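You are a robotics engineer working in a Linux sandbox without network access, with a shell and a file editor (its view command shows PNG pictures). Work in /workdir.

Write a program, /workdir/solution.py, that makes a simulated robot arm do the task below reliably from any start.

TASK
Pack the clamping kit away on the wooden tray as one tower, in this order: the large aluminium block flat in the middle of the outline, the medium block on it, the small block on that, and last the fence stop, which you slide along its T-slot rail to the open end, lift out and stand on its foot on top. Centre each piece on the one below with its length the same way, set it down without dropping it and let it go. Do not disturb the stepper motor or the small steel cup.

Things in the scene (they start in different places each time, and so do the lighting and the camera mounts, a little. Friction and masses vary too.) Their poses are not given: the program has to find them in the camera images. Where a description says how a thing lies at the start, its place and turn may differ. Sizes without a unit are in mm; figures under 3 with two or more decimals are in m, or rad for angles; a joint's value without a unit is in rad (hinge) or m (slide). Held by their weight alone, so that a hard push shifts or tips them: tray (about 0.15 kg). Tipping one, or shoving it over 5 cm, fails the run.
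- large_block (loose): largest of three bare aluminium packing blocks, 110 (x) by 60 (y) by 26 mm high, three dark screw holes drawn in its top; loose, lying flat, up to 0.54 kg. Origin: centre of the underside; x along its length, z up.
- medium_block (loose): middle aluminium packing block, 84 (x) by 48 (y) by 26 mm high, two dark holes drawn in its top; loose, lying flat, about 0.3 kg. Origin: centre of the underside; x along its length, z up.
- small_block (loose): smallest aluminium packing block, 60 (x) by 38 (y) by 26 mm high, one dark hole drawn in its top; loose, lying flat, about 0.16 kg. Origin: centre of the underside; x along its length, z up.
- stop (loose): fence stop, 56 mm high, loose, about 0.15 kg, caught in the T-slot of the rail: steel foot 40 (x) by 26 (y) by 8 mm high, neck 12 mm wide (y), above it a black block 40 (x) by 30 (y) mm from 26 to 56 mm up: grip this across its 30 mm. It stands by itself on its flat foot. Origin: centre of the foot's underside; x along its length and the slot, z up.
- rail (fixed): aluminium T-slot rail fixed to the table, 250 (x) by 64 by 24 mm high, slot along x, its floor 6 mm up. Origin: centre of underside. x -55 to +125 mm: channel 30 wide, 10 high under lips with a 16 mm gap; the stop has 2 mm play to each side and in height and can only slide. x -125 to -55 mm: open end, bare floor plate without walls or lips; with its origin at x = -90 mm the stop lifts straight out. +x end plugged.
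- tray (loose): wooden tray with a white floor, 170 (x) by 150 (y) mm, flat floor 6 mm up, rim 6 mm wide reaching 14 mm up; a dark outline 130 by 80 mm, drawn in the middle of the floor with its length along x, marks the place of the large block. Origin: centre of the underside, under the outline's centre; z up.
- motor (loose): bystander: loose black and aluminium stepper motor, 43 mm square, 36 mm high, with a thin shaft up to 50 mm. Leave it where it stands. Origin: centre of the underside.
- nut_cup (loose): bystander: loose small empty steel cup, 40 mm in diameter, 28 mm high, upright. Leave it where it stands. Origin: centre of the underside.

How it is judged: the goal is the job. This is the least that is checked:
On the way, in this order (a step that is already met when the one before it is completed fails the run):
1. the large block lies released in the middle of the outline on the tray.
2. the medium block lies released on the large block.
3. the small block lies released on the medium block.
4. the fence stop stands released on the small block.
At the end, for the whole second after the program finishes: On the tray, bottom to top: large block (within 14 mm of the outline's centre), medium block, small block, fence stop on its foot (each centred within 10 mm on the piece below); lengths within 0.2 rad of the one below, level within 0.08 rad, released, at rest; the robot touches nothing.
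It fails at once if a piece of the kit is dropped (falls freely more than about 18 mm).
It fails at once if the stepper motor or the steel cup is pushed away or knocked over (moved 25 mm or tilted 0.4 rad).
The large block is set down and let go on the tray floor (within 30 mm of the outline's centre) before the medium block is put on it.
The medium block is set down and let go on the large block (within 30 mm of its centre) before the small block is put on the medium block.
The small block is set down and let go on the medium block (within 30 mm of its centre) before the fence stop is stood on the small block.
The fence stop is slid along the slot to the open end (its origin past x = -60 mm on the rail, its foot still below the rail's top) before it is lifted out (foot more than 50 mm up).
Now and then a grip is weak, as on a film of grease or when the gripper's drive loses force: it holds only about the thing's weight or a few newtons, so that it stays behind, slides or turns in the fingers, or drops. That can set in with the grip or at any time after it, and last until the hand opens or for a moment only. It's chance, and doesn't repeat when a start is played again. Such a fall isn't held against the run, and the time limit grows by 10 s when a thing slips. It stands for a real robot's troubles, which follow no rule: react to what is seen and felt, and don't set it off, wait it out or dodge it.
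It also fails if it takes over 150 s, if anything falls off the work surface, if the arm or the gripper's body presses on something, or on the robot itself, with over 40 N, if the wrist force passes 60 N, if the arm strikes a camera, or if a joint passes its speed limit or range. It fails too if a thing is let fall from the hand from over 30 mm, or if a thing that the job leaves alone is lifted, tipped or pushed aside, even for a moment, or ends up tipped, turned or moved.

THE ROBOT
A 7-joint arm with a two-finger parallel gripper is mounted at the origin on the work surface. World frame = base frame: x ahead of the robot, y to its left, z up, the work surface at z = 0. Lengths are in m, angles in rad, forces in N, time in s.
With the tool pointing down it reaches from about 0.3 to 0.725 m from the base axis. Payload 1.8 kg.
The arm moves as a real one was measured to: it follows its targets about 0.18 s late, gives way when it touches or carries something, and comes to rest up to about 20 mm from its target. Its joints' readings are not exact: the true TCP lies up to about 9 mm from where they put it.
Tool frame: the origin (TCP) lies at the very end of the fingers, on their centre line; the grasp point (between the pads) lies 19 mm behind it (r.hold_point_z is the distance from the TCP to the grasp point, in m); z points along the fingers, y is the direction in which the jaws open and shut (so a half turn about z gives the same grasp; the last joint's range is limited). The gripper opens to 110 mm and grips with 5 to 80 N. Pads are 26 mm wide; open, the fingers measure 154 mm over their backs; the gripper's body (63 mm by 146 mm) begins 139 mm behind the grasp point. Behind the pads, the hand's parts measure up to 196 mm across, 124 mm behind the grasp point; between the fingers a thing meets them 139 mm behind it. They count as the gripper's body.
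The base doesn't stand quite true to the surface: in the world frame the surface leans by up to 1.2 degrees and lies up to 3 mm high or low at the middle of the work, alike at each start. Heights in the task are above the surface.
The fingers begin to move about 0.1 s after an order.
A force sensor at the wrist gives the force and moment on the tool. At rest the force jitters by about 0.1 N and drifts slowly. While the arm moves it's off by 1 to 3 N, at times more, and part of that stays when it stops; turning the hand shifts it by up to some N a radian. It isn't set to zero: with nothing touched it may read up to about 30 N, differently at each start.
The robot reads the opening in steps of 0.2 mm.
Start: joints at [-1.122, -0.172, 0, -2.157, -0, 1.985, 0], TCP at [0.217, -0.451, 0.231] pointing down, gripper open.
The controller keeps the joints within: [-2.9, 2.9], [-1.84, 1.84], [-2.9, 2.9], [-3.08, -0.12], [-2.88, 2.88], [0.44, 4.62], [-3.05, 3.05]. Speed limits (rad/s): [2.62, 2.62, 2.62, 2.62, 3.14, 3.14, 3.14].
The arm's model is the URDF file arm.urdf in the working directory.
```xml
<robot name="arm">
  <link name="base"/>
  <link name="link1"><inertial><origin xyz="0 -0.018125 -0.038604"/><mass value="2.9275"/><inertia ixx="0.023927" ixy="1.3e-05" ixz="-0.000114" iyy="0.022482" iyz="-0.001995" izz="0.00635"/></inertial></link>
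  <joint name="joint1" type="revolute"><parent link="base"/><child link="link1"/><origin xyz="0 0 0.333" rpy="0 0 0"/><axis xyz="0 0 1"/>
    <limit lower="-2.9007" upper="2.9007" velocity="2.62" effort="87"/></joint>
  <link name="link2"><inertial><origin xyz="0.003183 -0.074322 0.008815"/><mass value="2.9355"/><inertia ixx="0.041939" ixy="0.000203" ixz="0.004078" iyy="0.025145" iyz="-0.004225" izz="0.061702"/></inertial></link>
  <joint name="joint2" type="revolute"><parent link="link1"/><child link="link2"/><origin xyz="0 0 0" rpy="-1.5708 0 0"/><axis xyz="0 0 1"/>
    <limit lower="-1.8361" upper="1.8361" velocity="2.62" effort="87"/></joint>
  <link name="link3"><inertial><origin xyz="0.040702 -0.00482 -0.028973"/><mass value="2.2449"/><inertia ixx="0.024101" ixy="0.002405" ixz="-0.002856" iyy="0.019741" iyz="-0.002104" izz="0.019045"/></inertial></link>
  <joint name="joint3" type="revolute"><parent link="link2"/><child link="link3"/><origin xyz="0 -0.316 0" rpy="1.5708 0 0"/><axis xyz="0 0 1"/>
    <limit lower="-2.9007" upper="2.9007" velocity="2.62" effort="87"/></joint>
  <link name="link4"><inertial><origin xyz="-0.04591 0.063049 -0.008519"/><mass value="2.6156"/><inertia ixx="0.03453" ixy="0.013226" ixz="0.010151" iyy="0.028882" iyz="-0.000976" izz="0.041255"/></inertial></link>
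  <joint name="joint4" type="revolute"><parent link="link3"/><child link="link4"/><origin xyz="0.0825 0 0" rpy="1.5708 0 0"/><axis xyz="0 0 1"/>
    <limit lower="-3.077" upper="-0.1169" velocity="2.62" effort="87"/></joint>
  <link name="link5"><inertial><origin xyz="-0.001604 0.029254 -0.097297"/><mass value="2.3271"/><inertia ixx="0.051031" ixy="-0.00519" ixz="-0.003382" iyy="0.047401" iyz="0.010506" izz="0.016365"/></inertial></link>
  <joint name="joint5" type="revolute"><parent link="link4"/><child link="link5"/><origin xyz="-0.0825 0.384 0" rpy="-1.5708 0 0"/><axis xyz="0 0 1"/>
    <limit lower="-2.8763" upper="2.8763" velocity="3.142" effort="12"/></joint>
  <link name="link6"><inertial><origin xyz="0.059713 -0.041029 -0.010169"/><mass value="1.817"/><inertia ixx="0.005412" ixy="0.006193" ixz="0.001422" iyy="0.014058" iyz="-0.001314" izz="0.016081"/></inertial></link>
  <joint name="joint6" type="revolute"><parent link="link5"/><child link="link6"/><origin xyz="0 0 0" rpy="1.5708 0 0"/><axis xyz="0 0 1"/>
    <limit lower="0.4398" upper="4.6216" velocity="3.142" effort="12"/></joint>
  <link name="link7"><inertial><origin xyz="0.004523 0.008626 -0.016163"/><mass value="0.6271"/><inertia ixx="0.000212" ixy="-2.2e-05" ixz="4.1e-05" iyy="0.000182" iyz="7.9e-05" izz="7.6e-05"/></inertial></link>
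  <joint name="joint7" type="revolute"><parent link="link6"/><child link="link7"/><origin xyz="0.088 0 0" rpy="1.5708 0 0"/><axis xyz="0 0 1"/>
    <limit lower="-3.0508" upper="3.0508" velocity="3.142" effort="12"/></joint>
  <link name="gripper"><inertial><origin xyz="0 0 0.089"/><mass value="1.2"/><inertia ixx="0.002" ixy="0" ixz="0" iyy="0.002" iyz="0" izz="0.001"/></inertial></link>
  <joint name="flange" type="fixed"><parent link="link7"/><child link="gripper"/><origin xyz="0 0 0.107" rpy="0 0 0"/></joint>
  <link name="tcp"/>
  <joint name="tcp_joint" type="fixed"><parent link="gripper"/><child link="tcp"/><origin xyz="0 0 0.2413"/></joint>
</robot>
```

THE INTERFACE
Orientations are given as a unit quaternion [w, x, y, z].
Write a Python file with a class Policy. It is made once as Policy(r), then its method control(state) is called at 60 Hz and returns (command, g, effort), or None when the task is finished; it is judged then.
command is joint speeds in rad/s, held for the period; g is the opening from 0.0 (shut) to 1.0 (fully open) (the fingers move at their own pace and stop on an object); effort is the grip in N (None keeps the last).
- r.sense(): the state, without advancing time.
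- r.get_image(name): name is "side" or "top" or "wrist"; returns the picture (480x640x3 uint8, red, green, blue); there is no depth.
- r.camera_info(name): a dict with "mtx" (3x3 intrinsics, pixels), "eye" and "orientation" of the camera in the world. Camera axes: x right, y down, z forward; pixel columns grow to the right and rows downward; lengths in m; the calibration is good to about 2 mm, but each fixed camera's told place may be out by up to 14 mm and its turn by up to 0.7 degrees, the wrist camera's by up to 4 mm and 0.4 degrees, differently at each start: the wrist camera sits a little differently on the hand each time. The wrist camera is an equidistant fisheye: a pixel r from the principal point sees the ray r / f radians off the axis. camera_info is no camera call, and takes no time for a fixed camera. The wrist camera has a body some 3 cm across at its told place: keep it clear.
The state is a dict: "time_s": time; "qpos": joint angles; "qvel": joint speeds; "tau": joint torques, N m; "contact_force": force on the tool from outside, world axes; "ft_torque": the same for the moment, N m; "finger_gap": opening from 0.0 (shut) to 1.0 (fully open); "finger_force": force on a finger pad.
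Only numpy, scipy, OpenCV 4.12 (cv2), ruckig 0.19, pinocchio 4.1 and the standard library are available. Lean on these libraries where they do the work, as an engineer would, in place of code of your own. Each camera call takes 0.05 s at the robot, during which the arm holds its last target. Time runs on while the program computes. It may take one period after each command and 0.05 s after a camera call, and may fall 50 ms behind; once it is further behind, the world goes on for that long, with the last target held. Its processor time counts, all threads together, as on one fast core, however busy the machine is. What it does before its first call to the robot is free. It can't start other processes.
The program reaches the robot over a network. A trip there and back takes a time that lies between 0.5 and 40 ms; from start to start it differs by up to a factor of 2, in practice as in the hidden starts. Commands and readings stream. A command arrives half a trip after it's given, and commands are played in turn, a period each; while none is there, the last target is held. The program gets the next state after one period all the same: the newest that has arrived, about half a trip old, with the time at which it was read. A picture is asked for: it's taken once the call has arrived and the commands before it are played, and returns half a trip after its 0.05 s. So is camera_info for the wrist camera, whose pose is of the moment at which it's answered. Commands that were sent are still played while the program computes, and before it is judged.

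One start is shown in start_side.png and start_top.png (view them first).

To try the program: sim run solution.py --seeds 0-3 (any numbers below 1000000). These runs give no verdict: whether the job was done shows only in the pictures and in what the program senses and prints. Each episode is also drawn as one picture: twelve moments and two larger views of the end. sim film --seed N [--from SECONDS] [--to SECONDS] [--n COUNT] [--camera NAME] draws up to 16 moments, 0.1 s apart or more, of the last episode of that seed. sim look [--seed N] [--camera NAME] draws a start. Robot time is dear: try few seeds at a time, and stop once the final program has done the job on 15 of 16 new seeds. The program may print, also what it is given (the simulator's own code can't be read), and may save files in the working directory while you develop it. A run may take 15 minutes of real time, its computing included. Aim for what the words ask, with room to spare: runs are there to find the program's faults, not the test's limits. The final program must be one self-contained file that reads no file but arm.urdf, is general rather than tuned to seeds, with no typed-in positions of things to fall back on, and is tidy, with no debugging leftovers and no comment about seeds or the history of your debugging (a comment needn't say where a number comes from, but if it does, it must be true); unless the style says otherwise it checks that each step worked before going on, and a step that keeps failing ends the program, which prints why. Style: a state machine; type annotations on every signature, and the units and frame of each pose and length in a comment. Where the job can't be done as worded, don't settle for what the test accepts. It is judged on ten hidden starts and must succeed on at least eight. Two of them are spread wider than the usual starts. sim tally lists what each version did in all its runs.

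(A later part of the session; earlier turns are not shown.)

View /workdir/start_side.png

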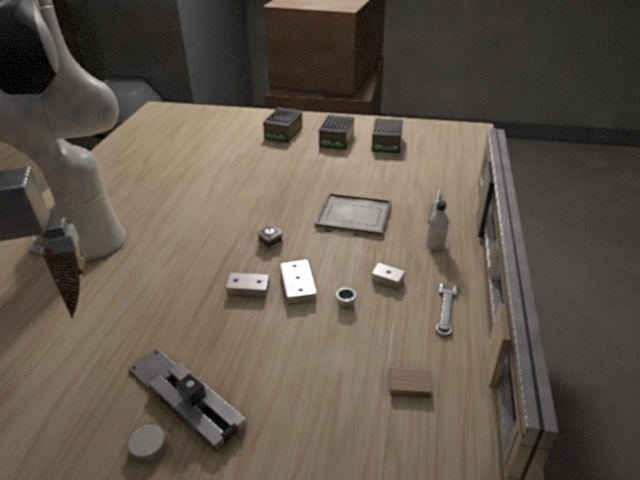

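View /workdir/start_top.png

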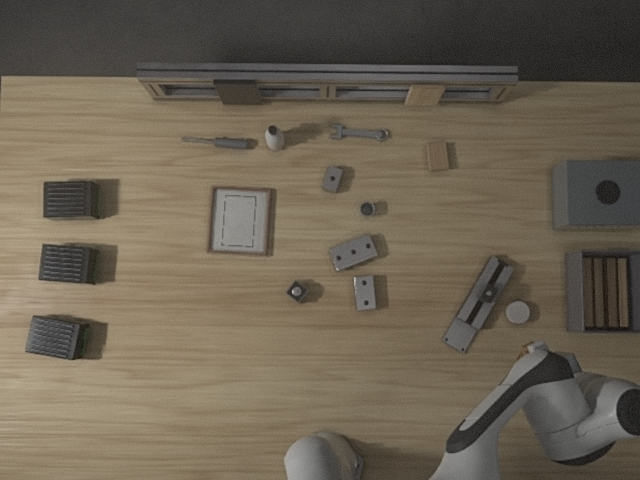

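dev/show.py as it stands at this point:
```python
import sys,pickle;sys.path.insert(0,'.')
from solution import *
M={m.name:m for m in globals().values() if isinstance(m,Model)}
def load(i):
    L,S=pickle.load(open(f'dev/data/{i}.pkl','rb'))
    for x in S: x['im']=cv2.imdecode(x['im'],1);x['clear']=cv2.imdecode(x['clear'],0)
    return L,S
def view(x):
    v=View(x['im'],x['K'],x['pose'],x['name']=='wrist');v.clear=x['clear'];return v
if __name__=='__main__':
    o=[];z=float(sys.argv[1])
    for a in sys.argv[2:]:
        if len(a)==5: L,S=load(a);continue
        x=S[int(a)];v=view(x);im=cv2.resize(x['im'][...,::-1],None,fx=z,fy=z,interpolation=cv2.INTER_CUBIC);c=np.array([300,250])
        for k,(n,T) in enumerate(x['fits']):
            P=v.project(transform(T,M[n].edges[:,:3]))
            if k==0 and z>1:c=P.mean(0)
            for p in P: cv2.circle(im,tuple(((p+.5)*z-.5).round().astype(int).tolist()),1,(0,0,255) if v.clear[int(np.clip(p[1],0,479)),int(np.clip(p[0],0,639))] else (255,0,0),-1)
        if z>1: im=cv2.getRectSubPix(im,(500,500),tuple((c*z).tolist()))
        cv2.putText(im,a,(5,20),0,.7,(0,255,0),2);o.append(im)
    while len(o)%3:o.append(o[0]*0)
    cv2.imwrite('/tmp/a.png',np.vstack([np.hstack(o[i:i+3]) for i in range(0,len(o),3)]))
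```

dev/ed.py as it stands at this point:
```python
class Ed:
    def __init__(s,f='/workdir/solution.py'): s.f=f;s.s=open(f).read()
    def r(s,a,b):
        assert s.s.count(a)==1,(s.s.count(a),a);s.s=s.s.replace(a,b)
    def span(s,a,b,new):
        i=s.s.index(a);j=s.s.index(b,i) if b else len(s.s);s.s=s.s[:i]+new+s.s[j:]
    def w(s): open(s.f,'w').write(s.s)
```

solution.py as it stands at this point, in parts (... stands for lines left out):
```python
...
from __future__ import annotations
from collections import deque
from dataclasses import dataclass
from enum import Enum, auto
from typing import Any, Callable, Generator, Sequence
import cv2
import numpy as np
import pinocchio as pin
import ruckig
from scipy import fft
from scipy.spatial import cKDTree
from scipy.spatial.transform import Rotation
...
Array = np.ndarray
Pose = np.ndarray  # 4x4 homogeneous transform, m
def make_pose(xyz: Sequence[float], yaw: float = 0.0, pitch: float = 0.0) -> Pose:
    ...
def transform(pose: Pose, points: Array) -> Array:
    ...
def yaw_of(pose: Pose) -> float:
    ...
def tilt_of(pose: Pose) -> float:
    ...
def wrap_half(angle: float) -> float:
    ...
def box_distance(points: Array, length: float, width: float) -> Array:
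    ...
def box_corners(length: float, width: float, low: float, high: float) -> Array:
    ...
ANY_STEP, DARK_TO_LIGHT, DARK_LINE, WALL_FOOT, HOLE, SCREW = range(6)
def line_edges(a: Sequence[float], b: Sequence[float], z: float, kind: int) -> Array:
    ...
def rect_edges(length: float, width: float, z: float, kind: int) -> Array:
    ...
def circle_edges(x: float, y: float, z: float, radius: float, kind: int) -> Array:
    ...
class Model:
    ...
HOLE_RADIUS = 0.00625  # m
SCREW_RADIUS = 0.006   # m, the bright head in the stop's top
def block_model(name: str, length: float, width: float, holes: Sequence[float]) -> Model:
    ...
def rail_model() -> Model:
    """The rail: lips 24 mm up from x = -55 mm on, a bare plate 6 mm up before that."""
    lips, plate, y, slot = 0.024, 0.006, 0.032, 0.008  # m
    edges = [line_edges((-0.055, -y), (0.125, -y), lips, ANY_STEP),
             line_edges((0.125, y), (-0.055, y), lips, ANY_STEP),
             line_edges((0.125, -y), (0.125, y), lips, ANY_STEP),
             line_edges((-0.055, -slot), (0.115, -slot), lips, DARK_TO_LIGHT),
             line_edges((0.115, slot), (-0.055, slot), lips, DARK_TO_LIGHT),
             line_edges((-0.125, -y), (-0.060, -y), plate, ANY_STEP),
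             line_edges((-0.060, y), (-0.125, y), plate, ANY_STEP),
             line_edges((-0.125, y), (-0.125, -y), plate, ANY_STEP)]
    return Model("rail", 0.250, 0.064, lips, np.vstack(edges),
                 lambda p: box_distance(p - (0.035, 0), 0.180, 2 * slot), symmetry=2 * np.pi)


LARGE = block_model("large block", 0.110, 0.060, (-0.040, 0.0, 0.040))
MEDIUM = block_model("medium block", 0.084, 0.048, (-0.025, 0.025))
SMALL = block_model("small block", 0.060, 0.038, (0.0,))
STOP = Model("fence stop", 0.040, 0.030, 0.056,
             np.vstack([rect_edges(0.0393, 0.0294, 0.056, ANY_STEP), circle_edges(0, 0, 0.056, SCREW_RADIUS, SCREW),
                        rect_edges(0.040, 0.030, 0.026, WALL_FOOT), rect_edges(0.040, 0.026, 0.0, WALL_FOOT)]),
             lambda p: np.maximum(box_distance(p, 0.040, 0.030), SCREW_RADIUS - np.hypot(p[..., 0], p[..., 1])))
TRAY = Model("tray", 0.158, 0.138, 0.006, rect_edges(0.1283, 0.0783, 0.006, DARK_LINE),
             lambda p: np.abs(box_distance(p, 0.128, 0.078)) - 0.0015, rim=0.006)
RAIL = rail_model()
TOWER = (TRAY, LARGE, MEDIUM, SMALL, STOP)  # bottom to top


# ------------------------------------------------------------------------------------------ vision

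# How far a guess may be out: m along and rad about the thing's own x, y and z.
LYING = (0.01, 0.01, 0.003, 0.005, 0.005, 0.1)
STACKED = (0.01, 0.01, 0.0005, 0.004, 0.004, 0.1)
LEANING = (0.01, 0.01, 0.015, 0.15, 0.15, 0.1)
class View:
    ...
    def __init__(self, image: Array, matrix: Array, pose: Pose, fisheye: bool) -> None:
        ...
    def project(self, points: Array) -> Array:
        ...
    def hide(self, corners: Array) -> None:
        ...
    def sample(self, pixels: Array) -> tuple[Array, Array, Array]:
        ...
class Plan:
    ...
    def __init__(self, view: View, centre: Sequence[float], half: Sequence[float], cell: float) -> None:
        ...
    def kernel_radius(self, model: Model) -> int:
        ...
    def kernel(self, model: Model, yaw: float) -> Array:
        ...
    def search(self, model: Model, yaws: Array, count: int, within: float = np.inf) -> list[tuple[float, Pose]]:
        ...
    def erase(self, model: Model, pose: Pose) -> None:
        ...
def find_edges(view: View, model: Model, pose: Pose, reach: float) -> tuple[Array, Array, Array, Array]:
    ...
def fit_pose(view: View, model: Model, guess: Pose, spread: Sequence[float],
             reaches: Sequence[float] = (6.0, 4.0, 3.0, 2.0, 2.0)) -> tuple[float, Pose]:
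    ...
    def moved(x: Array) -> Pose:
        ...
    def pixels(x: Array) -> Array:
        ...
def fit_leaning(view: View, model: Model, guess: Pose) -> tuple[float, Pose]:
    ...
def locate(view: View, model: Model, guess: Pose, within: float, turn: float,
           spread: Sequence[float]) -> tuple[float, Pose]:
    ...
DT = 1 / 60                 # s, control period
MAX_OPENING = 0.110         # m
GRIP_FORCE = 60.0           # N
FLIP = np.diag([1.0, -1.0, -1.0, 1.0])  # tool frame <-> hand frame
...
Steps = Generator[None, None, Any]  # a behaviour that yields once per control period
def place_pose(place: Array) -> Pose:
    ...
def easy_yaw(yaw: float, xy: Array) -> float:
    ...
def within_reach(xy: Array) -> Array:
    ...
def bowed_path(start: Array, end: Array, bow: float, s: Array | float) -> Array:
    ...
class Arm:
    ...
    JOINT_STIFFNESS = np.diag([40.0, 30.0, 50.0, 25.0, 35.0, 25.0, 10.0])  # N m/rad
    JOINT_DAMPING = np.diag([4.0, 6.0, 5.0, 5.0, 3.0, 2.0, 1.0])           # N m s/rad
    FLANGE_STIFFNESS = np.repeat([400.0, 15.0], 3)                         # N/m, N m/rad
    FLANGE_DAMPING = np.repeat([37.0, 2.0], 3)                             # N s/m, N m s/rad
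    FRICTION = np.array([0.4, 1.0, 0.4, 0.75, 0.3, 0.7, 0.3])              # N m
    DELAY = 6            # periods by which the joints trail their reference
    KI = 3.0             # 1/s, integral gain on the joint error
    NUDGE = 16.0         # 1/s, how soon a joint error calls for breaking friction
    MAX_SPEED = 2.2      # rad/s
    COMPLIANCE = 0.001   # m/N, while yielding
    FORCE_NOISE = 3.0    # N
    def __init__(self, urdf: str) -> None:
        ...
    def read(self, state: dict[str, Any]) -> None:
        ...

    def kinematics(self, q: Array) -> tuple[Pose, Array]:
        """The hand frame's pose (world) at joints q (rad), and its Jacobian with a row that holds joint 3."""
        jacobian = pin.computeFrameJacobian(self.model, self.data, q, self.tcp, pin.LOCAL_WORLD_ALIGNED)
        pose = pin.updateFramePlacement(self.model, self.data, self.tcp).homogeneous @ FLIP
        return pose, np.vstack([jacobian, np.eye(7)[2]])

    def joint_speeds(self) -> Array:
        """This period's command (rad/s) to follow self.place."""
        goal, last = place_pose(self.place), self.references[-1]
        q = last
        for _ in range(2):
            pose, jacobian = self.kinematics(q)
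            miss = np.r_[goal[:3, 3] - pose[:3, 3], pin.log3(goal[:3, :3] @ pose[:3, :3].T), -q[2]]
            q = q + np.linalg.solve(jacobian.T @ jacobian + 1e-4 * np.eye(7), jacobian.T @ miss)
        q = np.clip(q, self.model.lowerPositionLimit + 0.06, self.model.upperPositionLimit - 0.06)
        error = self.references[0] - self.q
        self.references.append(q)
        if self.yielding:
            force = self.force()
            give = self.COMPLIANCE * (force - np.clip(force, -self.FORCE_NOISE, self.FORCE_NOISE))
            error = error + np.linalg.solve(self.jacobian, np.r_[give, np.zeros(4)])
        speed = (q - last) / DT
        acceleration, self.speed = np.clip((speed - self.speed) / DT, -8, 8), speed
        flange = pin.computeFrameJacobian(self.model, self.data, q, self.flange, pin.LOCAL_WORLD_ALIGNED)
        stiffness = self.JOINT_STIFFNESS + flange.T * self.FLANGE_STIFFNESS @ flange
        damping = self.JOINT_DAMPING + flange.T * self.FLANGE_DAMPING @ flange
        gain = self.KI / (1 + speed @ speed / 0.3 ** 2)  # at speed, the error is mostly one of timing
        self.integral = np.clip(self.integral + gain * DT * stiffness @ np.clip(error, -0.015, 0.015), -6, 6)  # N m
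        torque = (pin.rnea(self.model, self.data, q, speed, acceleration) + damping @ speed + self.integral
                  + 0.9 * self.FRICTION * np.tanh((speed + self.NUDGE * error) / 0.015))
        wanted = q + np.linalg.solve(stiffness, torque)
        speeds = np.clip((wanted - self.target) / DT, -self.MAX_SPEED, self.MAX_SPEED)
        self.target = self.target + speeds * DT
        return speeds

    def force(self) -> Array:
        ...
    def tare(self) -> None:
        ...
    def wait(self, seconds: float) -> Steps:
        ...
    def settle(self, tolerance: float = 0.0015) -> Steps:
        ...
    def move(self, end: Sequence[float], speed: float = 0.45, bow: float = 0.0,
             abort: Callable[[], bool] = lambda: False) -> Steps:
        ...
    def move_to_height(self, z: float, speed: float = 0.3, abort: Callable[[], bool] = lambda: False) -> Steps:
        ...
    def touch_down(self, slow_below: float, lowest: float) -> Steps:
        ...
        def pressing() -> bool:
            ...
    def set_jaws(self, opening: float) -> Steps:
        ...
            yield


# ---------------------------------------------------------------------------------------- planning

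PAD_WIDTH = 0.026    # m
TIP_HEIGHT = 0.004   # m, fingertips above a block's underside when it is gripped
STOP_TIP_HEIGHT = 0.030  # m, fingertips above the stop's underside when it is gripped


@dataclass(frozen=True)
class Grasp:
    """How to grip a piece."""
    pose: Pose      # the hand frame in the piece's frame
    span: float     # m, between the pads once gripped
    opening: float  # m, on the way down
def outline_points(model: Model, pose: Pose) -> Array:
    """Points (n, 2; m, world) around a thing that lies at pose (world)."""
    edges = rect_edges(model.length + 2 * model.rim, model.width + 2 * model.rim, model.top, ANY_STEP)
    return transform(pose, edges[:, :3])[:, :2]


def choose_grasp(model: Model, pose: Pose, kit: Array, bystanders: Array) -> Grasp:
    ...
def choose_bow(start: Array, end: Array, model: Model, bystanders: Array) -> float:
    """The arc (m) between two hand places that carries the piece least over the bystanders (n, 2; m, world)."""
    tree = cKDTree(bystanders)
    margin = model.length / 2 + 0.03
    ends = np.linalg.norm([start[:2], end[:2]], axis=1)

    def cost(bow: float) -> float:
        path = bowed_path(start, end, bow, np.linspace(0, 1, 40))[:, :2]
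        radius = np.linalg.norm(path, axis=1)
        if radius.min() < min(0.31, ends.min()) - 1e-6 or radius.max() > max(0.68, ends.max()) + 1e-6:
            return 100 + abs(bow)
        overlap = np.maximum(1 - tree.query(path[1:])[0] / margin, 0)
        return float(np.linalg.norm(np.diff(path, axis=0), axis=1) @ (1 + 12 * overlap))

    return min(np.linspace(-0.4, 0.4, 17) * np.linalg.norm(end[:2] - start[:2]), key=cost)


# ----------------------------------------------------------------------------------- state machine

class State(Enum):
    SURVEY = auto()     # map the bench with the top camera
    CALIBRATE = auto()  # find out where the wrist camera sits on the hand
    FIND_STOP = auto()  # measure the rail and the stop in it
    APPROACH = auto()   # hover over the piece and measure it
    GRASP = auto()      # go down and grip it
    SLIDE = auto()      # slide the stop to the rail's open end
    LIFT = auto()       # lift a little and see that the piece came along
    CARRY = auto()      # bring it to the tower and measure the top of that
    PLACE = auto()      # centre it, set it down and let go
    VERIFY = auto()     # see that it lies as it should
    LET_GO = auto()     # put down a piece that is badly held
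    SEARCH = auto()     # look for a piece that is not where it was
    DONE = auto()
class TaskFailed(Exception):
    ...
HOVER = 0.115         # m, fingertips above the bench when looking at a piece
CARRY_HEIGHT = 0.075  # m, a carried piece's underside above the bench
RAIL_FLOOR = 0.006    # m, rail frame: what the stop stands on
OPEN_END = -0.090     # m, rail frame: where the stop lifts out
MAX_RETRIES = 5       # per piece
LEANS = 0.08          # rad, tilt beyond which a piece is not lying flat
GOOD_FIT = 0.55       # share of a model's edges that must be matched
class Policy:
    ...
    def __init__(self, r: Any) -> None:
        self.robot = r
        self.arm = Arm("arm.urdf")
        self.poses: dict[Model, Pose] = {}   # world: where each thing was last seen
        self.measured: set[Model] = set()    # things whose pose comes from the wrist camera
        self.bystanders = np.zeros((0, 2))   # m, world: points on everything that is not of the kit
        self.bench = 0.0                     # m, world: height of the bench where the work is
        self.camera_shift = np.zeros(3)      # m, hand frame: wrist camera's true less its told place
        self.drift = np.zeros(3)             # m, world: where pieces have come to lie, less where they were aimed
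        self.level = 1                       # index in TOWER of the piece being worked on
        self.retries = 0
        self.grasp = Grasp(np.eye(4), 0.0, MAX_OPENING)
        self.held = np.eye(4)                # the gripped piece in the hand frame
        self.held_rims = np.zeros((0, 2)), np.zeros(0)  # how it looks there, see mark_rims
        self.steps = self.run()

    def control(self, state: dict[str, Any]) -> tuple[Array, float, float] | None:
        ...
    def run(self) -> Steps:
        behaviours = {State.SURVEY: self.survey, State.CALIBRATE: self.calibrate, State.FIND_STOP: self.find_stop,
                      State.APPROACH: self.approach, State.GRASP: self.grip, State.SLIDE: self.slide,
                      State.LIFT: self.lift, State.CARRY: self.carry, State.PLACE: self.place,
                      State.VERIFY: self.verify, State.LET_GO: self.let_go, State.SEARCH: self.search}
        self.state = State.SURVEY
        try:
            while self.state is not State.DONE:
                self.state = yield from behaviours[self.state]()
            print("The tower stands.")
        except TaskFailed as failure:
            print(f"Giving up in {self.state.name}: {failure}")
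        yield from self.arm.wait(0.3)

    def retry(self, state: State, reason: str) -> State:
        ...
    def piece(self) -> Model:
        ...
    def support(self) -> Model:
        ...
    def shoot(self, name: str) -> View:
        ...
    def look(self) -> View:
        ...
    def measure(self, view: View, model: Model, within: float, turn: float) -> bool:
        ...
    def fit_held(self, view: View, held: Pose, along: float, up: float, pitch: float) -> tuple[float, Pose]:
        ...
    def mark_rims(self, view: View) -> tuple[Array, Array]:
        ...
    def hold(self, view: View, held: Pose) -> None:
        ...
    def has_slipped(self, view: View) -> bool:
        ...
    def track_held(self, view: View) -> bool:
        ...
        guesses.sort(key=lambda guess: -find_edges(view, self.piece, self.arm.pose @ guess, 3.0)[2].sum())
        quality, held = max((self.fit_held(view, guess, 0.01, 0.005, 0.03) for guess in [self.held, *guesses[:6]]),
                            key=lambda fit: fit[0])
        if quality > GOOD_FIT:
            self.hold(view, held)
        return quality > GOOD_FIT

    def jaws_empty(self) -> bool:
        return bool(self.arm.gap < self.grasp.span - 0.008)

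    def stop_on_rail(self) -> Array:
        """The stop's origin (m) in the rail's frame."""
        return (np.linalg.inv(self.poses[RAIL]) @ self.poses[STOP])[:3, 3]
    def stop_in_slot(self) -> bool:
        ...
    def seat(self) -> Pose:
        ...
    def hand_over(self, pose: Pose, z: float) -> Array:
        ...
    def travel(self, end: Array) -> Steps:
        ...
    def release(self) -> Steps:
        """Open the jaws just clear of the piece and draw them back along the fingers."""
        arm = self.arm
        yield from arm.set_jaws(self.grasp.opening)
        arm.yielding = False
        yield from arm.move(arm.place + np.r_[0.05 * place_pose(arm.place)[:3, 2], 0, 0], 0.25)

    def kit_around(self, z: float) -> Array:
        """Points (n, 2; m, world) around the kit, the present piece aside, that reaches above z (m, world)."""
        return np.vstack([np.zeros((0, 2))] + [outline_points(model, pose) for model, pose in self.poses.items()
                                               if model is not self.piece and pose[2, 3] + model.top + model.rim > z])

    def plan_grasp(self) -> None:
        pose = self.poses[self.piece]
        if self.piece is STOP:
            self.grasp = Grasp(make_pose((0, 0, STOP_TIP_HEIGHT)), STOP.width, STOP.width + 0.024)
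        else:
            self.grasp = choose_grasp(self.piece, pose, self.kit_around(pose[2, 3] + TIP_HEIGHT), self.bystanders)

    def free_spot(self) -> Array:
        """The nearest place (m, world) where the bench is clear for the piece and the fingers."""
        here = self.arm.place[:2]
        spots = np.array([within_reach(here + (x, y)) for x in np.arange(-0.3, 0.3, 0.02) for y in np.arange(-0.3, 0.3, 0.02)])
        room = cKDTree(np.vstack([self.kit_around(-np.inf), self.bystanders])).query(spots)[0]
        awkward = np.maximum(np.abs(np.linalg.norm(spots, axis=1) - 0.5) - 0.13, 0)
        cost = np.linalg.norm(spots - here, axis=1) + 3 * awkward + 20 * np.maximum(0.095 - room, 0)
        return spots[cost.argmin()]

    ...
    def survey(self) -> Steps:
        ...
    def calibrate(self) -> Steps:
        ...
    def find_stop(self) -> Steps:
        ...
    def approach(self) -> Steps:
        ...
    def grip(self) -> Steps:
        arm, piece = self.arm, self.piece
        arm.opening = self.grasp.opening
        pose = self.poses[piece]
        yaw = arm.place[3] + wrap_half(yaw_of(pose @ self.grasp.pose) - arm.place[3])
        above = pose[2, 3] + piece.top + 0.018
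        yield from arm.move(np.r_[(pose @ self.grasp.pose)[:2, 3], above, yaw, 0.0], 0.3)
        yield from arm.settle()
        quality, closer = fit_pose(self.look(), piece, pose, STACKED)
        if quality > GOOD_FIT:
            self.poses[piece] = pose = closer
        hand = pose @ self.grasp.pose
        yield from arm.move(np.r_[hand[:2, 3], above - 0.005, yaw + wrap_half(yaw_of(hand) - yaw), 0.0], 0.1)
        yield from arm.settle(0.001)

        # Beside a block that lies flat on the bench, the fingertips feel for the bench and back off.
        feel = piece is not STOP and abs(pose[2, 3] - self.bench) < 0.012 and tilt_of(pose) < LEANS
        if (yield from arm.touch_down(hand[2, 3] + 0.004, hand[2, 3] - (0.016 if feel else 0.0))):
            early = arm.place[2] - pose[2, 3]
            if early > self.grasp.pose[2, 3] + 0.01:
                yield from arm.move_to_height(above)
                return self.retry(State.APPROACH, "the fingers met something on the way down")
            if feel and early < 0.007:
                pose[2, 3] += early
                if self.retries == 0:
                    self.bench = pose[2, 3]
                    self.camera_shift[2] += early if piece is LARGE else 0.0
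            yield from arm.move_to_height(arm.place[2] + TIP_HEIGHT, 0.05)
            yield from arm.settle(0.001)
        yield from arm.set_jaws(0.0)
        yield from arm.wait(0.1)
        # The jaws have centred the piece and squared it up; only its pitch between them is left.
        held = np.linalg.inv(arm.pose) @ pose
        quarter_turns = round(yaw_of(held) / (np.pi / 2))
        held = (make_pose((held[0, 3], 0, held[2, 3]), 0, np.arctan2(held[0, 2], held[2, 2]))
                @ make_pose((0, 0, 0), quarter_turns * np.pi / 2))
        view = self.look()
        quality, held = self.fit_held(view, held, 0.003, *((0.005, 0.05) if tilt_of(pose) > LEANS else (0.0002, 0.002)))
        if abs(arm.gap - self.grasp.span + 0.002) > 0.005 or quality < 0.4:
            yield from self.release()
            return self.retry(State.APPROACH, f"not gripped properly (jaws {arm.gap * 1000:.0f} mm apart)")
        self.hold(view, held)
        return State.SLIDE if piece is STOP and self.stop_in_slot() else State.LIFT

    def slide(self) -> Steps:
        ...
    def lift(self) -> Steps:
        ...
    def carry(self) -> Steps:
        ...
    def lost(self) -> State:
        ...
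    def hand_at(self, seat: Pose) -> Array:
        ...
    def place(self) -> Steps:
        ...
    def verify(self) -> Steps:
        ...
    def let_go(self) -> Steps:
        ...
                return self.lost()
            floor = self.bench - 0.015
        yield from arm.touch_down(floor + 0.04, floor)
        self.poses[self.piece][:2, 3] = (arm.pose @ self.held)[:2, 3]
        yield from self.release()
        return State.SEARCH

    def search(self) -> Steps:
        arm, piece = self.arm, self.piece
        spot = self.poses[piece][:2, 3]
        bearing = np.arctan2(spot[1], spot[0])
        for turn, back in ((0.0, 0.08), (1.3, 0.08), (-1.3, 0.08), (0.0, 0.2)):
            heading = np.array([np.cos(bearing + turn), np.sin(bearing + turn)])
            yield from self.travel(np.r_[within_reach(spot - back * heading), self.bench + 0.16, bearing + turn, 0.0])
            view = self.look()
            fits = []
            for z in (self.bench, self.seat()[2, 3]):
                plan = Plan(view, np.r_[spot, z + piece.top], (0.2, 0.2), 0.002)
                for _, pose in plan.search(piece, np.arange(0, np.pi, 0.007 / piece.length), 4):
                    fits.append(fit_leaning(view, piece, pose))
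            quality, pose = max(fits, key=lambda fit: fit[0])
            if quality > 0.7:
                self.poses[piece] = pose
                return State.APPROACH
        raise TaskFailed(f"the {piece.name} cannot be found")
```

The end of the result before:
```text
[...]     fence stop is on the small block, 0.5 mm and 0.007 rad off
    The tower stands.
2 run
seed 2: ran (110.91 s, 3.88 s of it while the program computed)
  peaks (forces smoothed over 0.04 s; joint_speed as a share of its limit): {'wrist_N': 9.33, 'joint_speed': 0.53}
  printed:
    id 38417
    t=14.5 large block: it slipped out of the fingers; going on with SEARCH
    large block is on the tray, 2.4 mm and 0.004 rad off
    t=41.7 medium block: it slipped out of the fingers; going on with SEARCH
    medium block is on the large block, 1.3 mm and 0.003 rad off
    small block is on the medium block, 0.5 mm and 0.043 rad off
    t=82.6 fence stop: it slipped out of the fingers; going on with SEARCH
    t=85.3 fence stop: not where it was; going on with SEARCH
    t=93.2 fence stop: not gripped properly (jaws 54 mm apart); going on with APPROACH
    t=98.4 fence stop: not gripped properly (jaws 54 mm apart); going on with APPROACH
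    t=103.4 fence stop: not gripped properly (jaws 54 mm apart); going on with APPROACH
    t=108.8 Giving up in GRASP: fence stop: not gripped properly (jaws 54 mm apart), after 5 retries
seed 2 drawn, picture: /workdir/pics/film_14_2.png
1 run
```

```bash
cd /workdir; grep -v slip\ F dev/data/38417.txt | cut -c1-150; python3 - <<'E'
import sys;sys.path.insert(0,'dev');sys.path.insert(0,'.')
from show import *
L,S=load('38417');print([(i,x['state']) for i,x in enumerate(S) if x['state']=='SEARCH'])
import os
os.system('python3 dev/show.py 1 38417 '+' '.join(str(i) for i,x in enumerate(S) if x['state']=='SEARCH')+' %d %d'%(len(S)-3,len(S)-1))
E
```

View /tmp/a.png

```text
  0.00 SURVEY large block bench 0.0000 
  0.02 CALIBRATE large block bench 0.0000 
  2.71   #1 large block True q0.89 [0.5415 0.0551 0.0062] [-0.001 -0.001  1.834] d [-9.1 -8.   6.1]
  4.57   #2 large block True q0.89 [0.5426 0.0593 0.0059] [-0.     0.     1.839] d [ 1.1  4.2 -0.3]
  4.57 APPROACH large block bench 0.0059 
  5.30   #3 large block True q0.88 [0.5438 0.0576 0.0054] [-0.     0.001  1.841] d [ 1.2 -1.6 -0.4]
  5.30 GRASP large block bench 0.0059 ([0.0, 0.0, 0.004], 0.0, 0.02, [3.0, 0.8, 0.0])
 11.25   #5 held q0.93 [-0.9 -0.  -4.1] [-0.     0.002 -3.139] gap 57.3 pad 59.9
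 11.25 LIFT large block bench 0.0064 
 12.43 CARRY large block bench 0.0064 
 13.73 INJECT [ 0.51   -0.0221  0.0855 -1.0676  0.    ]
 14.50 RETRY it slipped out of the fingers
 14.50 SEARCH large block bench 0.0064 
 16.22 APPROACH large block bench 0.0064 
 17.71   #8 large block True q0.92 [ 0.4385 -0.1094  0.0051] [-0.001 -0.001  2.689] d [0.7 2.  0.5]
 17.71 GRASP large block bench 0.0064 ([0.0, 0.0, 0.004], 0.0, 0.007, [3.0, 0.8, 1.4])
 22.68   #10 held q0.93 [-0.7  0.3 -4.1] [-0.     0.001 -3.139] gap 57.3 pad 60.0
 22.68 LIFT large block bench 0.0064 
 23.83 CARRY large block bench 0.0064 
 25.90   #12 tray True q1.00 [ 0.6155 -0.3155  0.0088] [0.001 0.002 2.783] d [-0.4  1.3  8.7]
 25.90 PLACE large block bench 0.0064 
 30.41 VERIFY large block bench 0.0064 
 31.27   #14 large block True q0.83 [ 0.6159 -0.3179  0.0139] [ 0.   -0.    2.78] d [-0.  -2.2 -0. ]
 31.27 APPROACH medium block bench 0.0064 
 32.83   #15 medium block True q0.90 [ 0.4909 -0.0551  0.0087] [-0.     0.002  2.553] d [3.8 2.3 8.7]
 32.83 GRASP medium block bench 0.0064 ([0.0, 0.0, 0.004], 0.0, 0.02, [3.0, 0.8, 1.4])
 37.64   #17 held q0.81 [-1.3  0.2 -4.1] [-0.     0.004 -3.14 ] gap 45.5 pad 60.0
 37.64 LIFT medium block bench 0.0052 
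 38.66 CARRY medium block bench 0.0052 
 40.82   #19 large block True q0.73 [ 0.6166 -0.317   0.0141] [-0.     0.001  2.781] d [0.7 0.9 0.3]
 40.82 PLACE medium block bench 0.0052 
 41.22 INJECT [ 0.5683 -0.2988  0.0748 -0.3625  0.    ]
 41.70 RETRY it slipped out of the fingers
 41.70 SEARCH medium block bench 0.0052 
 43.47 APPROACH medium block bench 0.0052 
 44.91 GRASP medium block bench 0.0052 ([0.0, 0.0, 0.004], 0.0, 0.02, [3.0, 0.8, 1.4])
 48.13   #23 held q0.83 [-0.3  0.3 -4.7] [0.    0.003 3.141] gap 45.3 pad 60.0
 48.13 LIFT medium block bench 0.0052 
 49.23 CARRY medium block bench 0.0052 
 50.73   #25 large block True q0.72 [ 0.6168 -0.3167  0.0143] [-0.     0.001  2.774] d [0.2 0.3 0.2]
 50.73 PLACE medium block bench 0.0052 
 54.75 VERIFY medium block bench 0.0052 
 55.47   #27 medium block True q0.90 [ 0.6179 -0.3173  0.04  ] [-0.     0.001  2.77 ] d [ 0.6 -1.8 -0.1]
 55.47 APPROACH small block bench 0.0052 
 57.17   #28 small block True q0.83 [ 0.5941 -0.1524  0.0065] [-0.    -0.     0.901] d [-2.7 -3.7  6.5]
 57.17 GRASP small block bench 0.0052 ([0.0, 0.0, 0.004], 0.0, 0.02, [3.0, 0.8, 1.4])
 62.73   #30 held q0.89 [ 0.6  0.7 -4.2] [ 0.    -0.     0.001] gap 35.5 pad 59.9
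 62.73 LIFT small block bench 0.0070 
 63.33 CARRY small block bench 0.0070 
 65.92   #32 medium block True q0.90 [ 0.6184 -0.317   0.0402] [-0.     0.001  2.776] d [0.5 0.3 0.2]
 65.92 PLACE small block bench 0.0070 
 69.83 VERIFY small block bench 0.0070 
 70.36   #34 small block True q0.80 [ 0.6185 -0.3175  0.0659] [ 0.    -0.    -0.408] d [ 0.5 -2.1 -0.2]
 70.36 FIND_STOP fence stop bench 0.0070 
 72.74   #35 rail True q0.87 [0.5145 0.3806 0.0038] [-0.001 -0.    -0.003] d [2.5 1.3 3.7]
 72.74   #35 fence stop True q0.95 [0.55   0.3806 0.0098] [-0.     0.    -0.006] d [35.6  0.   0. ]
 72.74 APPROACH fence stop bench 0.0070 
 73.76   #36 fence stop True q0.74 [0.5494 0.3807 0.0099] [-0.    -0.001  0.001] d [-0.7  0.1  0.1]
 73.76 GRASP fence stop bench 0.0070 ([0.0, 0.0, 0.03], 0.0, 0.024, [3.0, 0.8, 1.4])
 77.21   #38 held q0.71 [ -1.3   0.5 -30.6] [ 0.    -0.001 -0.   ] gap 27.6 pad 60.0
 77.21 SLIDE fence stop bench 0.0070 
 79.17 LIFT fence stop bench 0.0070 
 79.80 CARRY fence stop bench 0.0070 
 81.81 INJECT [ 0.5072  0.1037  0.1475 -0.1719  0.    ]
 82.58 RETRY it slipped out of the fingers
 82.58 SEARCH fence stop bench 0.0070 
 83.61 APPROACH fence stop bench 0.0070 
 85.33 RETRY not where it was
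 85.33 SEARCH fence stop bench 0.0070 
 86.85 APPROACH fence stop bench 0.0070 
 88.78   #44 fence stop True q0.60 [0.4399 0.0727 0.0033] [ 0.    -0.     2.384] d [ 7.8  3.5 -0.2]
 88.78 GRASP fence stop bench 0.0070 ([0.0, 0.0, 0.03], 0.0, 0.024, [3.0, 0.8, 1.4])
 93.16 RETRY not gripped properly (jaws 54 mm apart)
 93.16 APPROACH fence stop bench 0.0070 
 93.96   #47 fence stop True q0.57 [0.4363 0.0693 0.0029] [ 0.    -0.     2.409] d [-4.  -3.3 -0.1]
 93.96 GRASP fence stop bench 0.0070 ([0.0, 0.0, 0.03], 0.0, 0.024, [3.0, 0.8, 1.4])
 98.42 RETRY not gripped properly (jaws 54 mm apart)
 98.42 APPROACH fence stop bench 0.0070 
 99.22   #50 fence stop True q0.62 [0.4331 0.0657 0.0028] [0.    0.    2.359] d [-3.3 -3.6 -0.1]
 99.22 GRASP fence stop bench 0.0070 ([0.0, 0.0, 0.03], 0.0, 0.024, [3.0, 0.8, 1.4])
103.41 RETRY not gripped properly (jaws 54 mm apart)
103.41 APPROACH fence stop bench 0.0070 
104.21   #53 fence stop True q0.60 [0.4346 0.0679 0.0026] [ 0.   -0.    2.34] d [ 1.4  2.5 -0.1]
104.21 GRASP fence stop bench 0.0070 ([0.0, 0.0, 0.03], 0.0, 0.024, [3.0, 0.8, 1.4])
108.77 RETRY not gripped properly (jaws 54 mm apart)
[(7, 'SEARCH'), (20, 'SEARCH'), (41, 'SEARCH'), (43, 'SEARCH')]
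```

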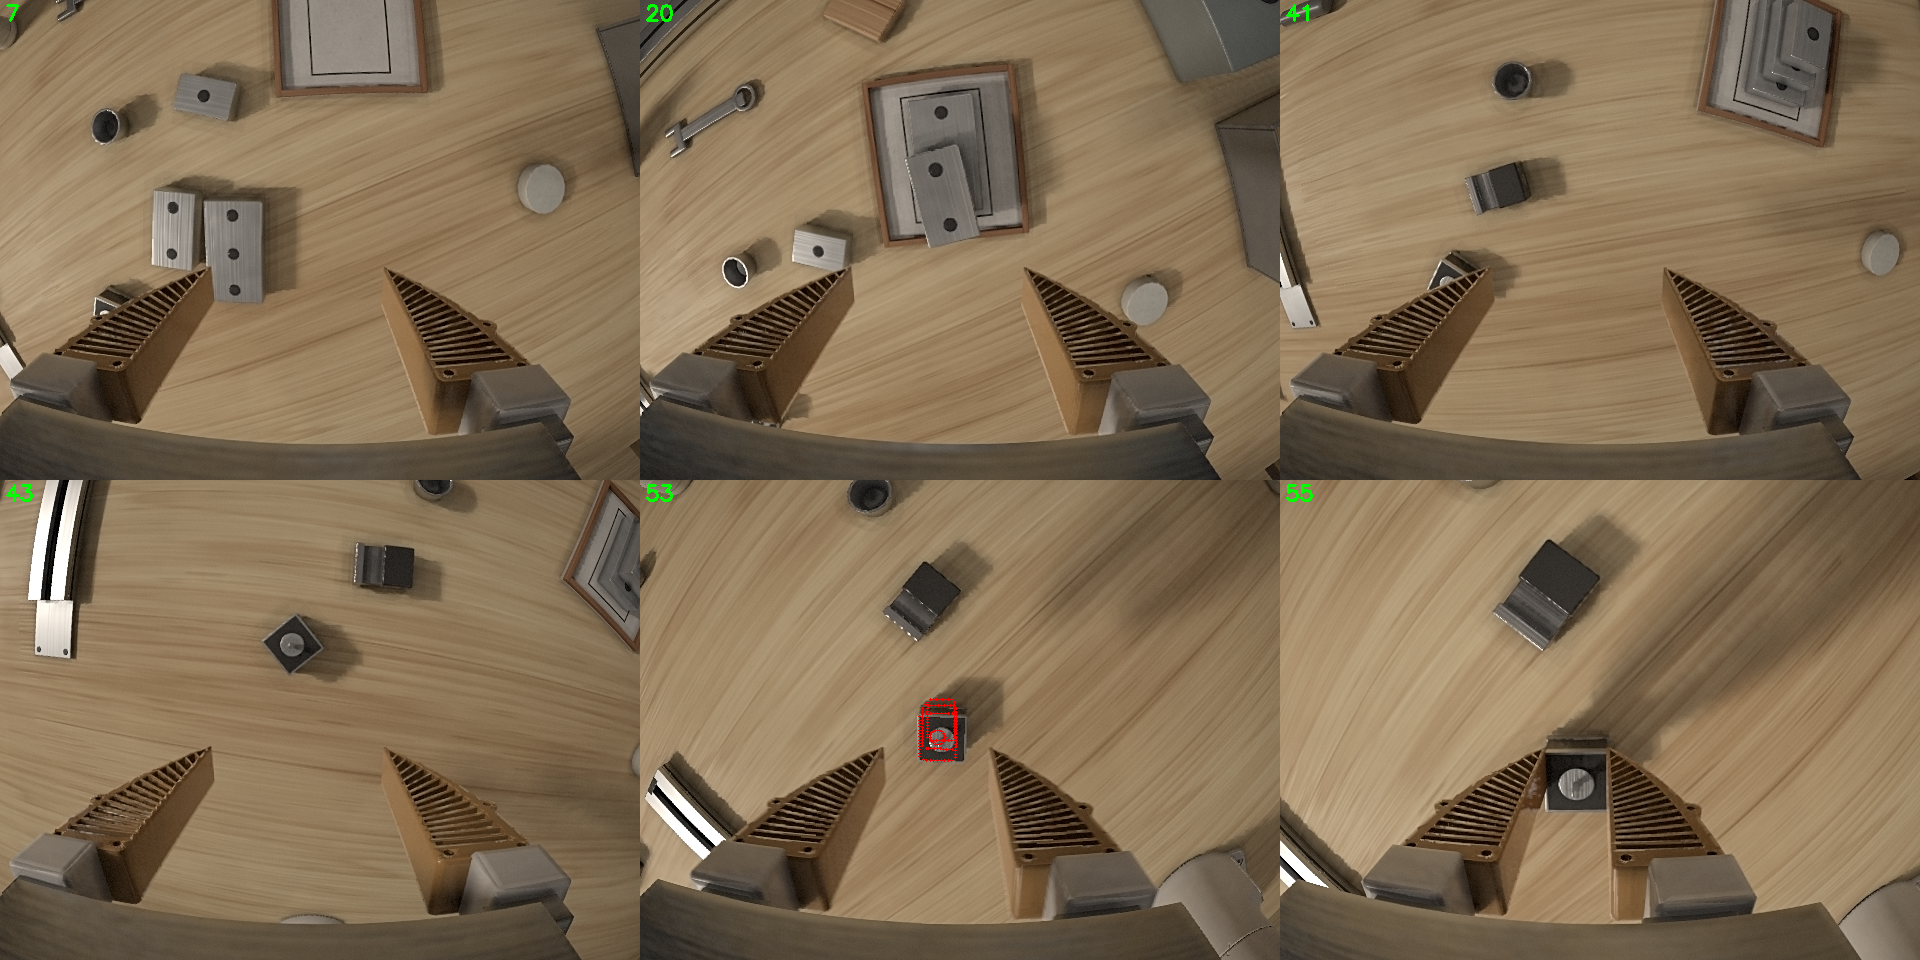

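```bash
cd /workdir; python3 - <<'E'
import sys;sys.path.insert(0,'dev')
from ed import Ed
e=Ed()
e.r('''LARGE = block_model(''','''def fallen_stop_model(top: float, head: float, neck: float, foot: float) -> Model:
    """The stop lying down, top (m) high, with x from its foot to its head; the others are those parts' widths (m)."""
    thin = (top - 0.030) < 0.005  # on its broad side, where the foot stands 2 mm lower than the head
    edges = [rect_edges(0.0294, head - 0.0006, top, ANY_STEP) + (0.013, 0, 0, 0, 0, 0),
             rect_edges(0.008, foot, top - 0.002 * thin, ANY_STEP) - (0.024, 0, 0, 0, 0, 0),
             line_edges((-0.020, -neck / 2), (-0.002, -neck / 2), top - 0.009 * thin, ANY_STEP),
             line_edges((-0.002, neck / 2), (-0.020, neck / 2), top - 0.009 * thin, ANY_STEP)]
    return Model("fallen stop", 0.056, head, top, np.vstack(edges),
                 lambda p: box_distance(p - (0.013, 0), 0.030, head), symmetry=2 * np.pi)


LARGE = block_model(''')
e.r("RAIL = rail_model()\n","RAIL = rail_model()\nFALLEN_STOPS = (fallen_stop_model(0.030, 0.040, 0.040, 0.040), fallen_stop_model(0.040, 0.030, 0.012, 0.026))\n")
e.span("    def joint_speeds","        error = self.ref",'''    def solve(self, place: Array, q: Array) -> Array:
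        """The joints (rad) for a hand place, from joints q that are already near it."""
        goal = place_pose(place)
        for _ in range(2):
            pose, jacobian = self.kinematics(q)
            miss = np.r_[goal[:3, 3] - pose[:3, 3], pin.log3(goal[:3, :3] @ pose[:3, :3].T), -q[2]]
            q = q + np.linalg.solve(jacobian.T @ jacobian + 1e-4 * np.eye(7), jacobian.T @ miss)
        return np.clip(q, self.model.lowerPositionLimit + 0.1, self.model.upperPositionLimit - 0.1)

    def can_follow(self, places: Sequence[Array]) -> bool:
        """Whether the hand can go through these places in turn, in range, smoothly and clear of its own base."""
        q = self.references[-1]
        for start, end in zip([self.place, *places], places):
            for place in np.linspace(start, end, 24):
                q, last = self.solve(place, q), q
                pose = self.kinematics(q)[0]
                wrist = transform(pose, np.array([0, 0, 0.35]))
                if (np.abs(pose - place_pose(place)).max() > 0.003 or np.abs(q - last).max() > 0.25
                        or np.hypot(wrist[0], wrist[1]) < 0.27):
                    return False
        return True

    def joint_speeds(self) -> Array:
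        """This period's command (rad/s) to follow self.place."""
        last = self.references[-1]
        q = self.solve(self.place, last)
''')
e.r('"""Points (n, 2; m, world) around a thing that lies at pose (world)."""','"""Points (n, 3; m, world) around the top of a thing that lies at pose (world)."""')
e.r("model.rim, model.top, ANY_STEP)\n    return transform(pose, edges[:, :3])[:, :2]","model.rim, model.top + model.rim, ANY_STEP)\n    return transform(pose, edges[:, :3])")
e.span("    def kit_around","    def plan_grasp",'''    def kit_around(self) -> Array:
        """Points (n, 3; m, world) around the tops of the kit, tray and rail, the present piece aside."""
        return np.vstack([outline_points(model, pose) for model, pose in self.poses.items() if model is not self.piece])

''')
e.r("            self.grasp = choose_grasp(self.piece, pose, self.kit_around(pose[2, 3] + TIP_HEIGHT), self.bystanders)","""            kit = self.kit_around()
            self.grasp = choose_grasp(self.piece, pose, kit[kit[:, 2] > pose[2, 3] + TIP_HEIGHT, :2], self.bystanders)""")
e.r("self.kit_around(-np.inf)","self.kit_around()[:, :2]")
e.r('''

# ----------------------------------------------------------------------------------- state machine''','''

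def choose_stand_up(arm: Arm, model: Model, pose: Pose, spot: Array, obstacles: Array) -> tuple[Array, Array] | None:
    """Hand places to grip the fallen stop at pose (world) and to stand it at spot (m, world), if there are any.

    The hand leans towards the stop's head to grip it and makes up the quarter turn by leaning the other
    way to set it down. obstacles are points (n, 3; m, world) that it must keep clear of.
    """
    def hits(place: Array) -> int:
        x, y, z = transform(np.linalg.inv(place_pose(place)), obstacles).T
        fingers = (np.abs(x) < 0.018) & (np.abs(y) < model.width / 2 + 0.018 + 0.3 * z) & (z > -0.005)
        body = (x > -0.06) & (x < 0.11) & (np.abs(y) < 0.11) & (z > 0.13)
        return int(np.sum(fingers | body))

    head = transform(pose, np.array([0.013, 0, model.top / 2]))
    bearing = np.arctan2(head[1], head[0])
    options = []
    for lean in np.radians((45, 35, 25)):
        for side in (1, -1):
            yaw = bearing + (yaw_of(pose) + (side < 0) * np.pi - bearing + np.pi) % (2 * np.pi) - np.pi
            pick = np.r_[head, yaw, side * lean]
            for turn in np.radians(np.arange(-180, 181, 30)):
                put = np.r_[spot, pose[2, 3] + 0.041, yaw + turn, side * (lean - np.pi / 2)]
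                options.append((hits(pick) + hits(put) + 0.2 * abs(turn) - lean, pick, put))
    for _, pick, put in sorted(options, key=lambda option: option[0]):
        if arm.can_follow([pick + RAISED, pick, pick + RAISED, put + RAISED, put]):
            return pick, put
    return None


# ----------------------------------------------------------------------------------- state machine''')
e.r("STOP_TIP_HEIGHT = 0.030  # m, fingertips above the stop's underside when it is gripped\n","STOP_TIP_HEIGHT = 0.030  # m, fingertips above the stop's underside when it is gripped\nRAISED = np.array([0, 0, 0.09, 0, 0])  # added to a hand place, leaves room to turn the stop over\n")
e.r("    DONE = auto()","    STAND_UP = auto()   # put a stop that has fallen over back on its foot\n    DONE = auto()")
e.r("State.SEARCH: self.search}","State.SEARCH: self.search,\n                      State.STAND_UP: self.stand_up}")
e.r("        self.steps = self.run()","        self.lying_as: Model = STOP          # how the last search found the piece lying\n        self.steps = self.run()")
e.r("""        if abs(arm.gap - self.grasp.span + 0.002) > 0.005 or quality < 0.4:
            yield from self.release()
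            return self.retry(State.APPROACH, f"not gripped properly (jaws {arm.gap * 1000:.0f} mm apart)")""","""        if not self.jaws_on_piece() or quality < 0.4:
            yield from self.release()
            return self.retry(State.SEARCH, "it is not between the pads as it should be")""")
e.r("    def jaws_empty(",'''    def jaws_on_piece(self) -> bool:
        """Whether the jaws stand at the piece's width, less what the pads give."""
        return bool(-0.007 < self.arm.gap - self.grasp.span < 0.003)

    def jaws_empty(''')
e.span("    def search(self) -> Steps",None,'''    def is_known(self, pose: Pose) -> bool:
        """Whether a match at pose (world) is really a bystander or another piece of the kit."""
        if np.linalg.norm(self.bystanders - pose[:2, 3], axis=1).min(initial=np.inf) < 0.01:
            return True
        for model in self.poses.keys() - {self.piece, TRAY, RAIL}:
            local = transform(np.linalg.inv(self.poses[model]), pose[:3, 3])
            if box_distance(local, model.length, model.width) < 0 and local[2] < model.top / 2:
                return True
        return False

    def search(self) -> Steps:
        piece = self.piece
        spot = self.poses[piece][:2, 3].copy()
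        bearing = np.arctan2(spot[1], spot[0])
        best: tuple[float, Pose, Model] = (0.0, np.eye(4), piece)
        for turn, back in ((0.0, 0.08), (1.3, 0.08), (-1.3, 0.08), (0.0, 0.2), (0.0, -0.05)):  # rad, m
            heading = np.array([np.cos(bearing + turn), np.sin(bearing + turn)])
            yield from self.travel(np.r_[within_reach(spot - back * heading), self.bench + 0.17, bearing + turn, 0.0])
            view = self.look()
            for model in (piece, *FALLEN_STOPS) if piece is STOP else (piece,):
                for z, middle, half in ((self.bench, spot, 0.2), (self.seat()[2, 3], self.seat()[:2, 3], 0.1)):
                    plan = Plan(view, np.r_[middle, z + model.top], (half, half), 0.002)
                    for score, pose in plan.search(model, np.arange(0, model.symmetry, 0.007 / model.length), 3):
                        if score > 0.4 and not self.is_known(pose):
                            quality, pose = fit_leaning(view, model, pose)
                            if quality > best[0] and not self.is_known(pose):
                                best = quality, pose, model
            if best[0] > 0.8:
                break
        if best[0] < 0.7:
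            raise TaskFailed(f"the {piece.name} cannot be found lying in a way that it can be picked up")
        _, self.poses[piece], self.lying_as = best
        self.measured.add(piece)
        return State.APPROACH if self.lying_as is piece else State.STAND_UP

    def stand_up(self) -> Steps:
        arm, model = self.arm, self.lying_as
        yield from self.travel(self.hand_over(self.poses[STOP], self.bench + HOVER + 0.02))
        quality, pose = locate(self.look(), model, self.poses[STOP], 0.012, 0.15, LYING)
        if quality < GOOD_FIT:
            return self.retry(State.SEARCH, "not where it was")
        spot = self.free_spot()
        bystanders = [np.c_[self.bystanders, np.full(len(self.bystanders), self.bench + z)] for z in (0.02, 0.05)]
        places = choose_stand_up(arm, model, pose, spot, np.vstack([self.kit_around(), *bystanders]))
        if places is None:
            raise TaskFailed("the fence stop has fallen over where the hand cannot stand it up")
        pick, put = places
        self.grasp = Grasp(np.eye(4), model.width, model.width + 0.02)
        arm.opening = self.grasp.opening
        yield from arm.move(pick + RAISED, 0.3)
        yield from arm.move_to_height(pick[2] + 0.035)
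        yield from arm.settle()
        if (yield from arm.touch_down(pick[2] + 0.005, pick[2] - 0.002)):
            yield from arm.move_to_height(arm.place[2] + 0.003, 0.05)
        yield from arm.set_jaws(0.0)
        if self.jaws_on_piece():
            arm.yielding = False
            if (yield from arm.move(pick + RAISED, 0.2, abort=self.jaws_empty)):
                if (yield from arm.move(put + RAISED, 0.3, abort=self.jaws_empty)):
                    yield from arm.move_to_height(put[2] + 0.03, 0.2)
                    yield from arm.settle(0.003)
                    yield from arm.touch_down(put[2] + 0.008, put[2] - 0.035)
        self.poses[STOP] = make_pose((arm.place[0], arm.place[1], self.bench))
        kept = self.jaws_on_piece()
        yield from self.release()
        yield from arm.move_to_height(max(arm.place[2], self.bench + HOVER))
        yield from arm.move(np.r_[arm.place[:4], 0.0], 0.3)
        return State.SEARCH if kept else self.retry(State.SEARCH, "it was not held while being stood up")
''')
e.w()
E
cat > dev/ts.py <<'E'
import sys,time;sys.path.insert(0,'dev');sys.path.insert(0,'.')
from show import *
np.set_printoptions(precision=3,suppress=True,linewidth=200)
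L,S=load('38417')
for i in (41,43,53):
  v=view(S[i]);t=time.time()
  for m in (STOP,*FALLEN_STOPS):
    for sc,T in Plan(v,(.52,.05,.007+m.top),(.2,.2),.002).search(m,np.arange(0,m.symmetry,.007/m.length),3):
        q,T=fit_leaning(v,m,T);print(i,m.top,'%.2f %.2f'%(sc,q),T[:3,3],pin.rpy.matrixToRpy(T[:3,:3]))
  print(time.time()-t)
a=Arm('arm.urdf');rng=np.random.default_rng(0);n=0
for k in range(60):
    xy=np.array([rng.uniform(.35,.66),rng.uniform(-.35,.35)]);xy=within_reach(xy);yaw=rng.uniform(-3.14,3.14)
    a.references.clear();a.read(dict(qpos=np.array([-1.122,-.172,0,-2.157,0,1.985,0]),qvel=np.zeros(7),finger_gap=1,finger_force=0,contact_force=np.zeros(3)))
    end=np.r_[xy,.14,easy_yaw(yaw,xy),0];q=a.q
    for p in np.linspace(a.place,end,50): q=a.solve(p,q)
    a.references.append(q);a.place=end;r=np.linalg.norm(xy);t=time.time()
    o=choose_stand_up(a,FALLEN_STOPS[0],make_pose((*xy,.005),yaw),xy*np.clip(r,.37,.63)/r,np.array([[5.,5,0]]))
    if o is None or k<6: print('%.2f'%r,'%.2f'%(yaw-np.arctan2(xy[1],xy[0])),o,'%.2f'%(time.time()-t))
E
python3 dev/ts.py
```

```text
41 0.056 0.70 0.45 [ 0.614 -0.051  0.008] [ 0.    -0.     1.287]
41 0.056 0.69 0.63 [ 0.526 -0.002 -0.021] [-0.109 -0.088  0.061]
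41 0.056 0.68 0.83 [0.444 0.059 0.007] [-0.     0.     2.385]
41 0.03 1.14 0.93 [ 0.521 -0.004  0.009] [ 0.     0.001 -1.484]
41 0.03 0.98 0.47 [ 0.616 -0.057 -0.009] [0.265 0.257 1.429]
41 0.03 0.97 0.30 [ 0.616 -0.029  0.007] [-0.     0.    -1.325]
41 0.04 1.09 0.38 [ 0.631 -0.042  0.008] [-0.    0.   -3.09]
41 0.04 1.08 0.31 [ 0.614 -0.03   0.008] [ 0.   -0.   -1.11]
41 0.04 1.07 0.39 [ 0.607 -0.045  0.007] [ 0.    -0.     0.178]
0.454789400100708
43 0.056 1.07 0.64 [0.431 0.07  0.006] [-0.     0.     2.493]
43 0.056 0.66 0.57 [ 0.517 -0.009  0.005] [0.    0.    0.093]
43 0.056 0.65 0.57 [ 0.513 -0.014 -0.004] [-0.364  0.129  0.066]
43 0.03 1.11 0.72 [ 0.522 -0.001  0.008] [ 0.     0.    -1.484]
43 0.03 0.99 0.65 [0.439 0.069 0.007] [ 0.    -0.     2.395]
43 0.03 0.91 0.59 [ 0.528 -0.041  0.015] [-0.135  0.506  1.607]
43 0.04 0.82 0.30 [ 0.539 -0.012  0.005] [-0.   -0.   -3.07]
43 0.04 0.82 0.37 [ 0.504 -0.014  0.005] [0.    0.    0.023]
43 0.04 0.81 0.48 [ 0.527 -0.025  0.006] [ 0.    -0.     1.669]
0.6172888278961182
53 0.056 1.08 0.77 [ 0.423  0.067 -0.007] [ 0.033 -0.077  2.323]
53 0.056 0.66 0.61 [ 0.526 -0.001 -0.017] [ 0.209 -0.076  0.103]
53 0.056 0.65 0.52 [0.515 0.005 0.006] [-0.    -0.     0.041]
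53 0.03 1.07 0.89 [0.521 0.001 0.009] [-0.     0.    -1.481]
53 0.03 0.95 0.67 [0.432 0.067 0.003] [-0.     0.001  2.331]
53 0.03 0.90 0.70 [0.43  0.07  0.003] [ 0.028 -0.315 -0.831]
53 0.04 0.95 0.37 [ 0.605 -0.033  0.007] [-0.    -0.    -0.178]
53 0.04 0.93 0.44 [ 0.631 -0.03   0.007] [ 0.    -0.    -2.786]
53 0.04 0.93 0.48 [ 0.623 -0.047  0.008] [-0.    -0.     1.916]
0.7892658710479736
0.57 -2.60 (array([ 0.535, -0.164,  0.02 , -2.883,  0.785]), array([ 0.547, -0.161,  0.046, -2.359, -0.785])) 0.06
0.42 2.04 (array([0.344, 0.226, 0.02 , 2.592, 0.785]), array([ 0.355,  0.219,  0.046,  2.592, -0.785])) 0.02
0.56 -0.02 (array([0.551, 0.164, 0.02 , 0.274, 0.436]), array([ 0.538,  0.161,  0.046, -0.773, -1.134])) 0.16
0.68 -3.46 (array([0.627, 0.221, 0.02 , 3.16 , 0.436]), array([ 0.595,  0.206,  0.046,  2.113, -1.134])) 0.36
0.70 1.93 (array([ 0.617, -0.314,  0.02 , -1.699, -0.785]), array([ 0.557, -0.295,  0.046, -1.699,  0.785])) 0.01
0.48 -0.30 (array([0.417, 0.258, 0.02 , 0.26 , 0.785]), array([ 0.404,  0.254,  0.046, -0.263, -0.785])) 0.03
0.45 -2.84 None 0.15
0.67 0.75 None 0.19
0.39 2.45 None 0.14
0.39 -3.44 None 0.11
0.44 -3.29 None 0.13
0.46 3.03 None 0.13
0.65 0.47 None 0.12
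0.37 -2.38 None 0.12
0.66 0.72 None 0.19
0.71 1.13 None 0.20
```

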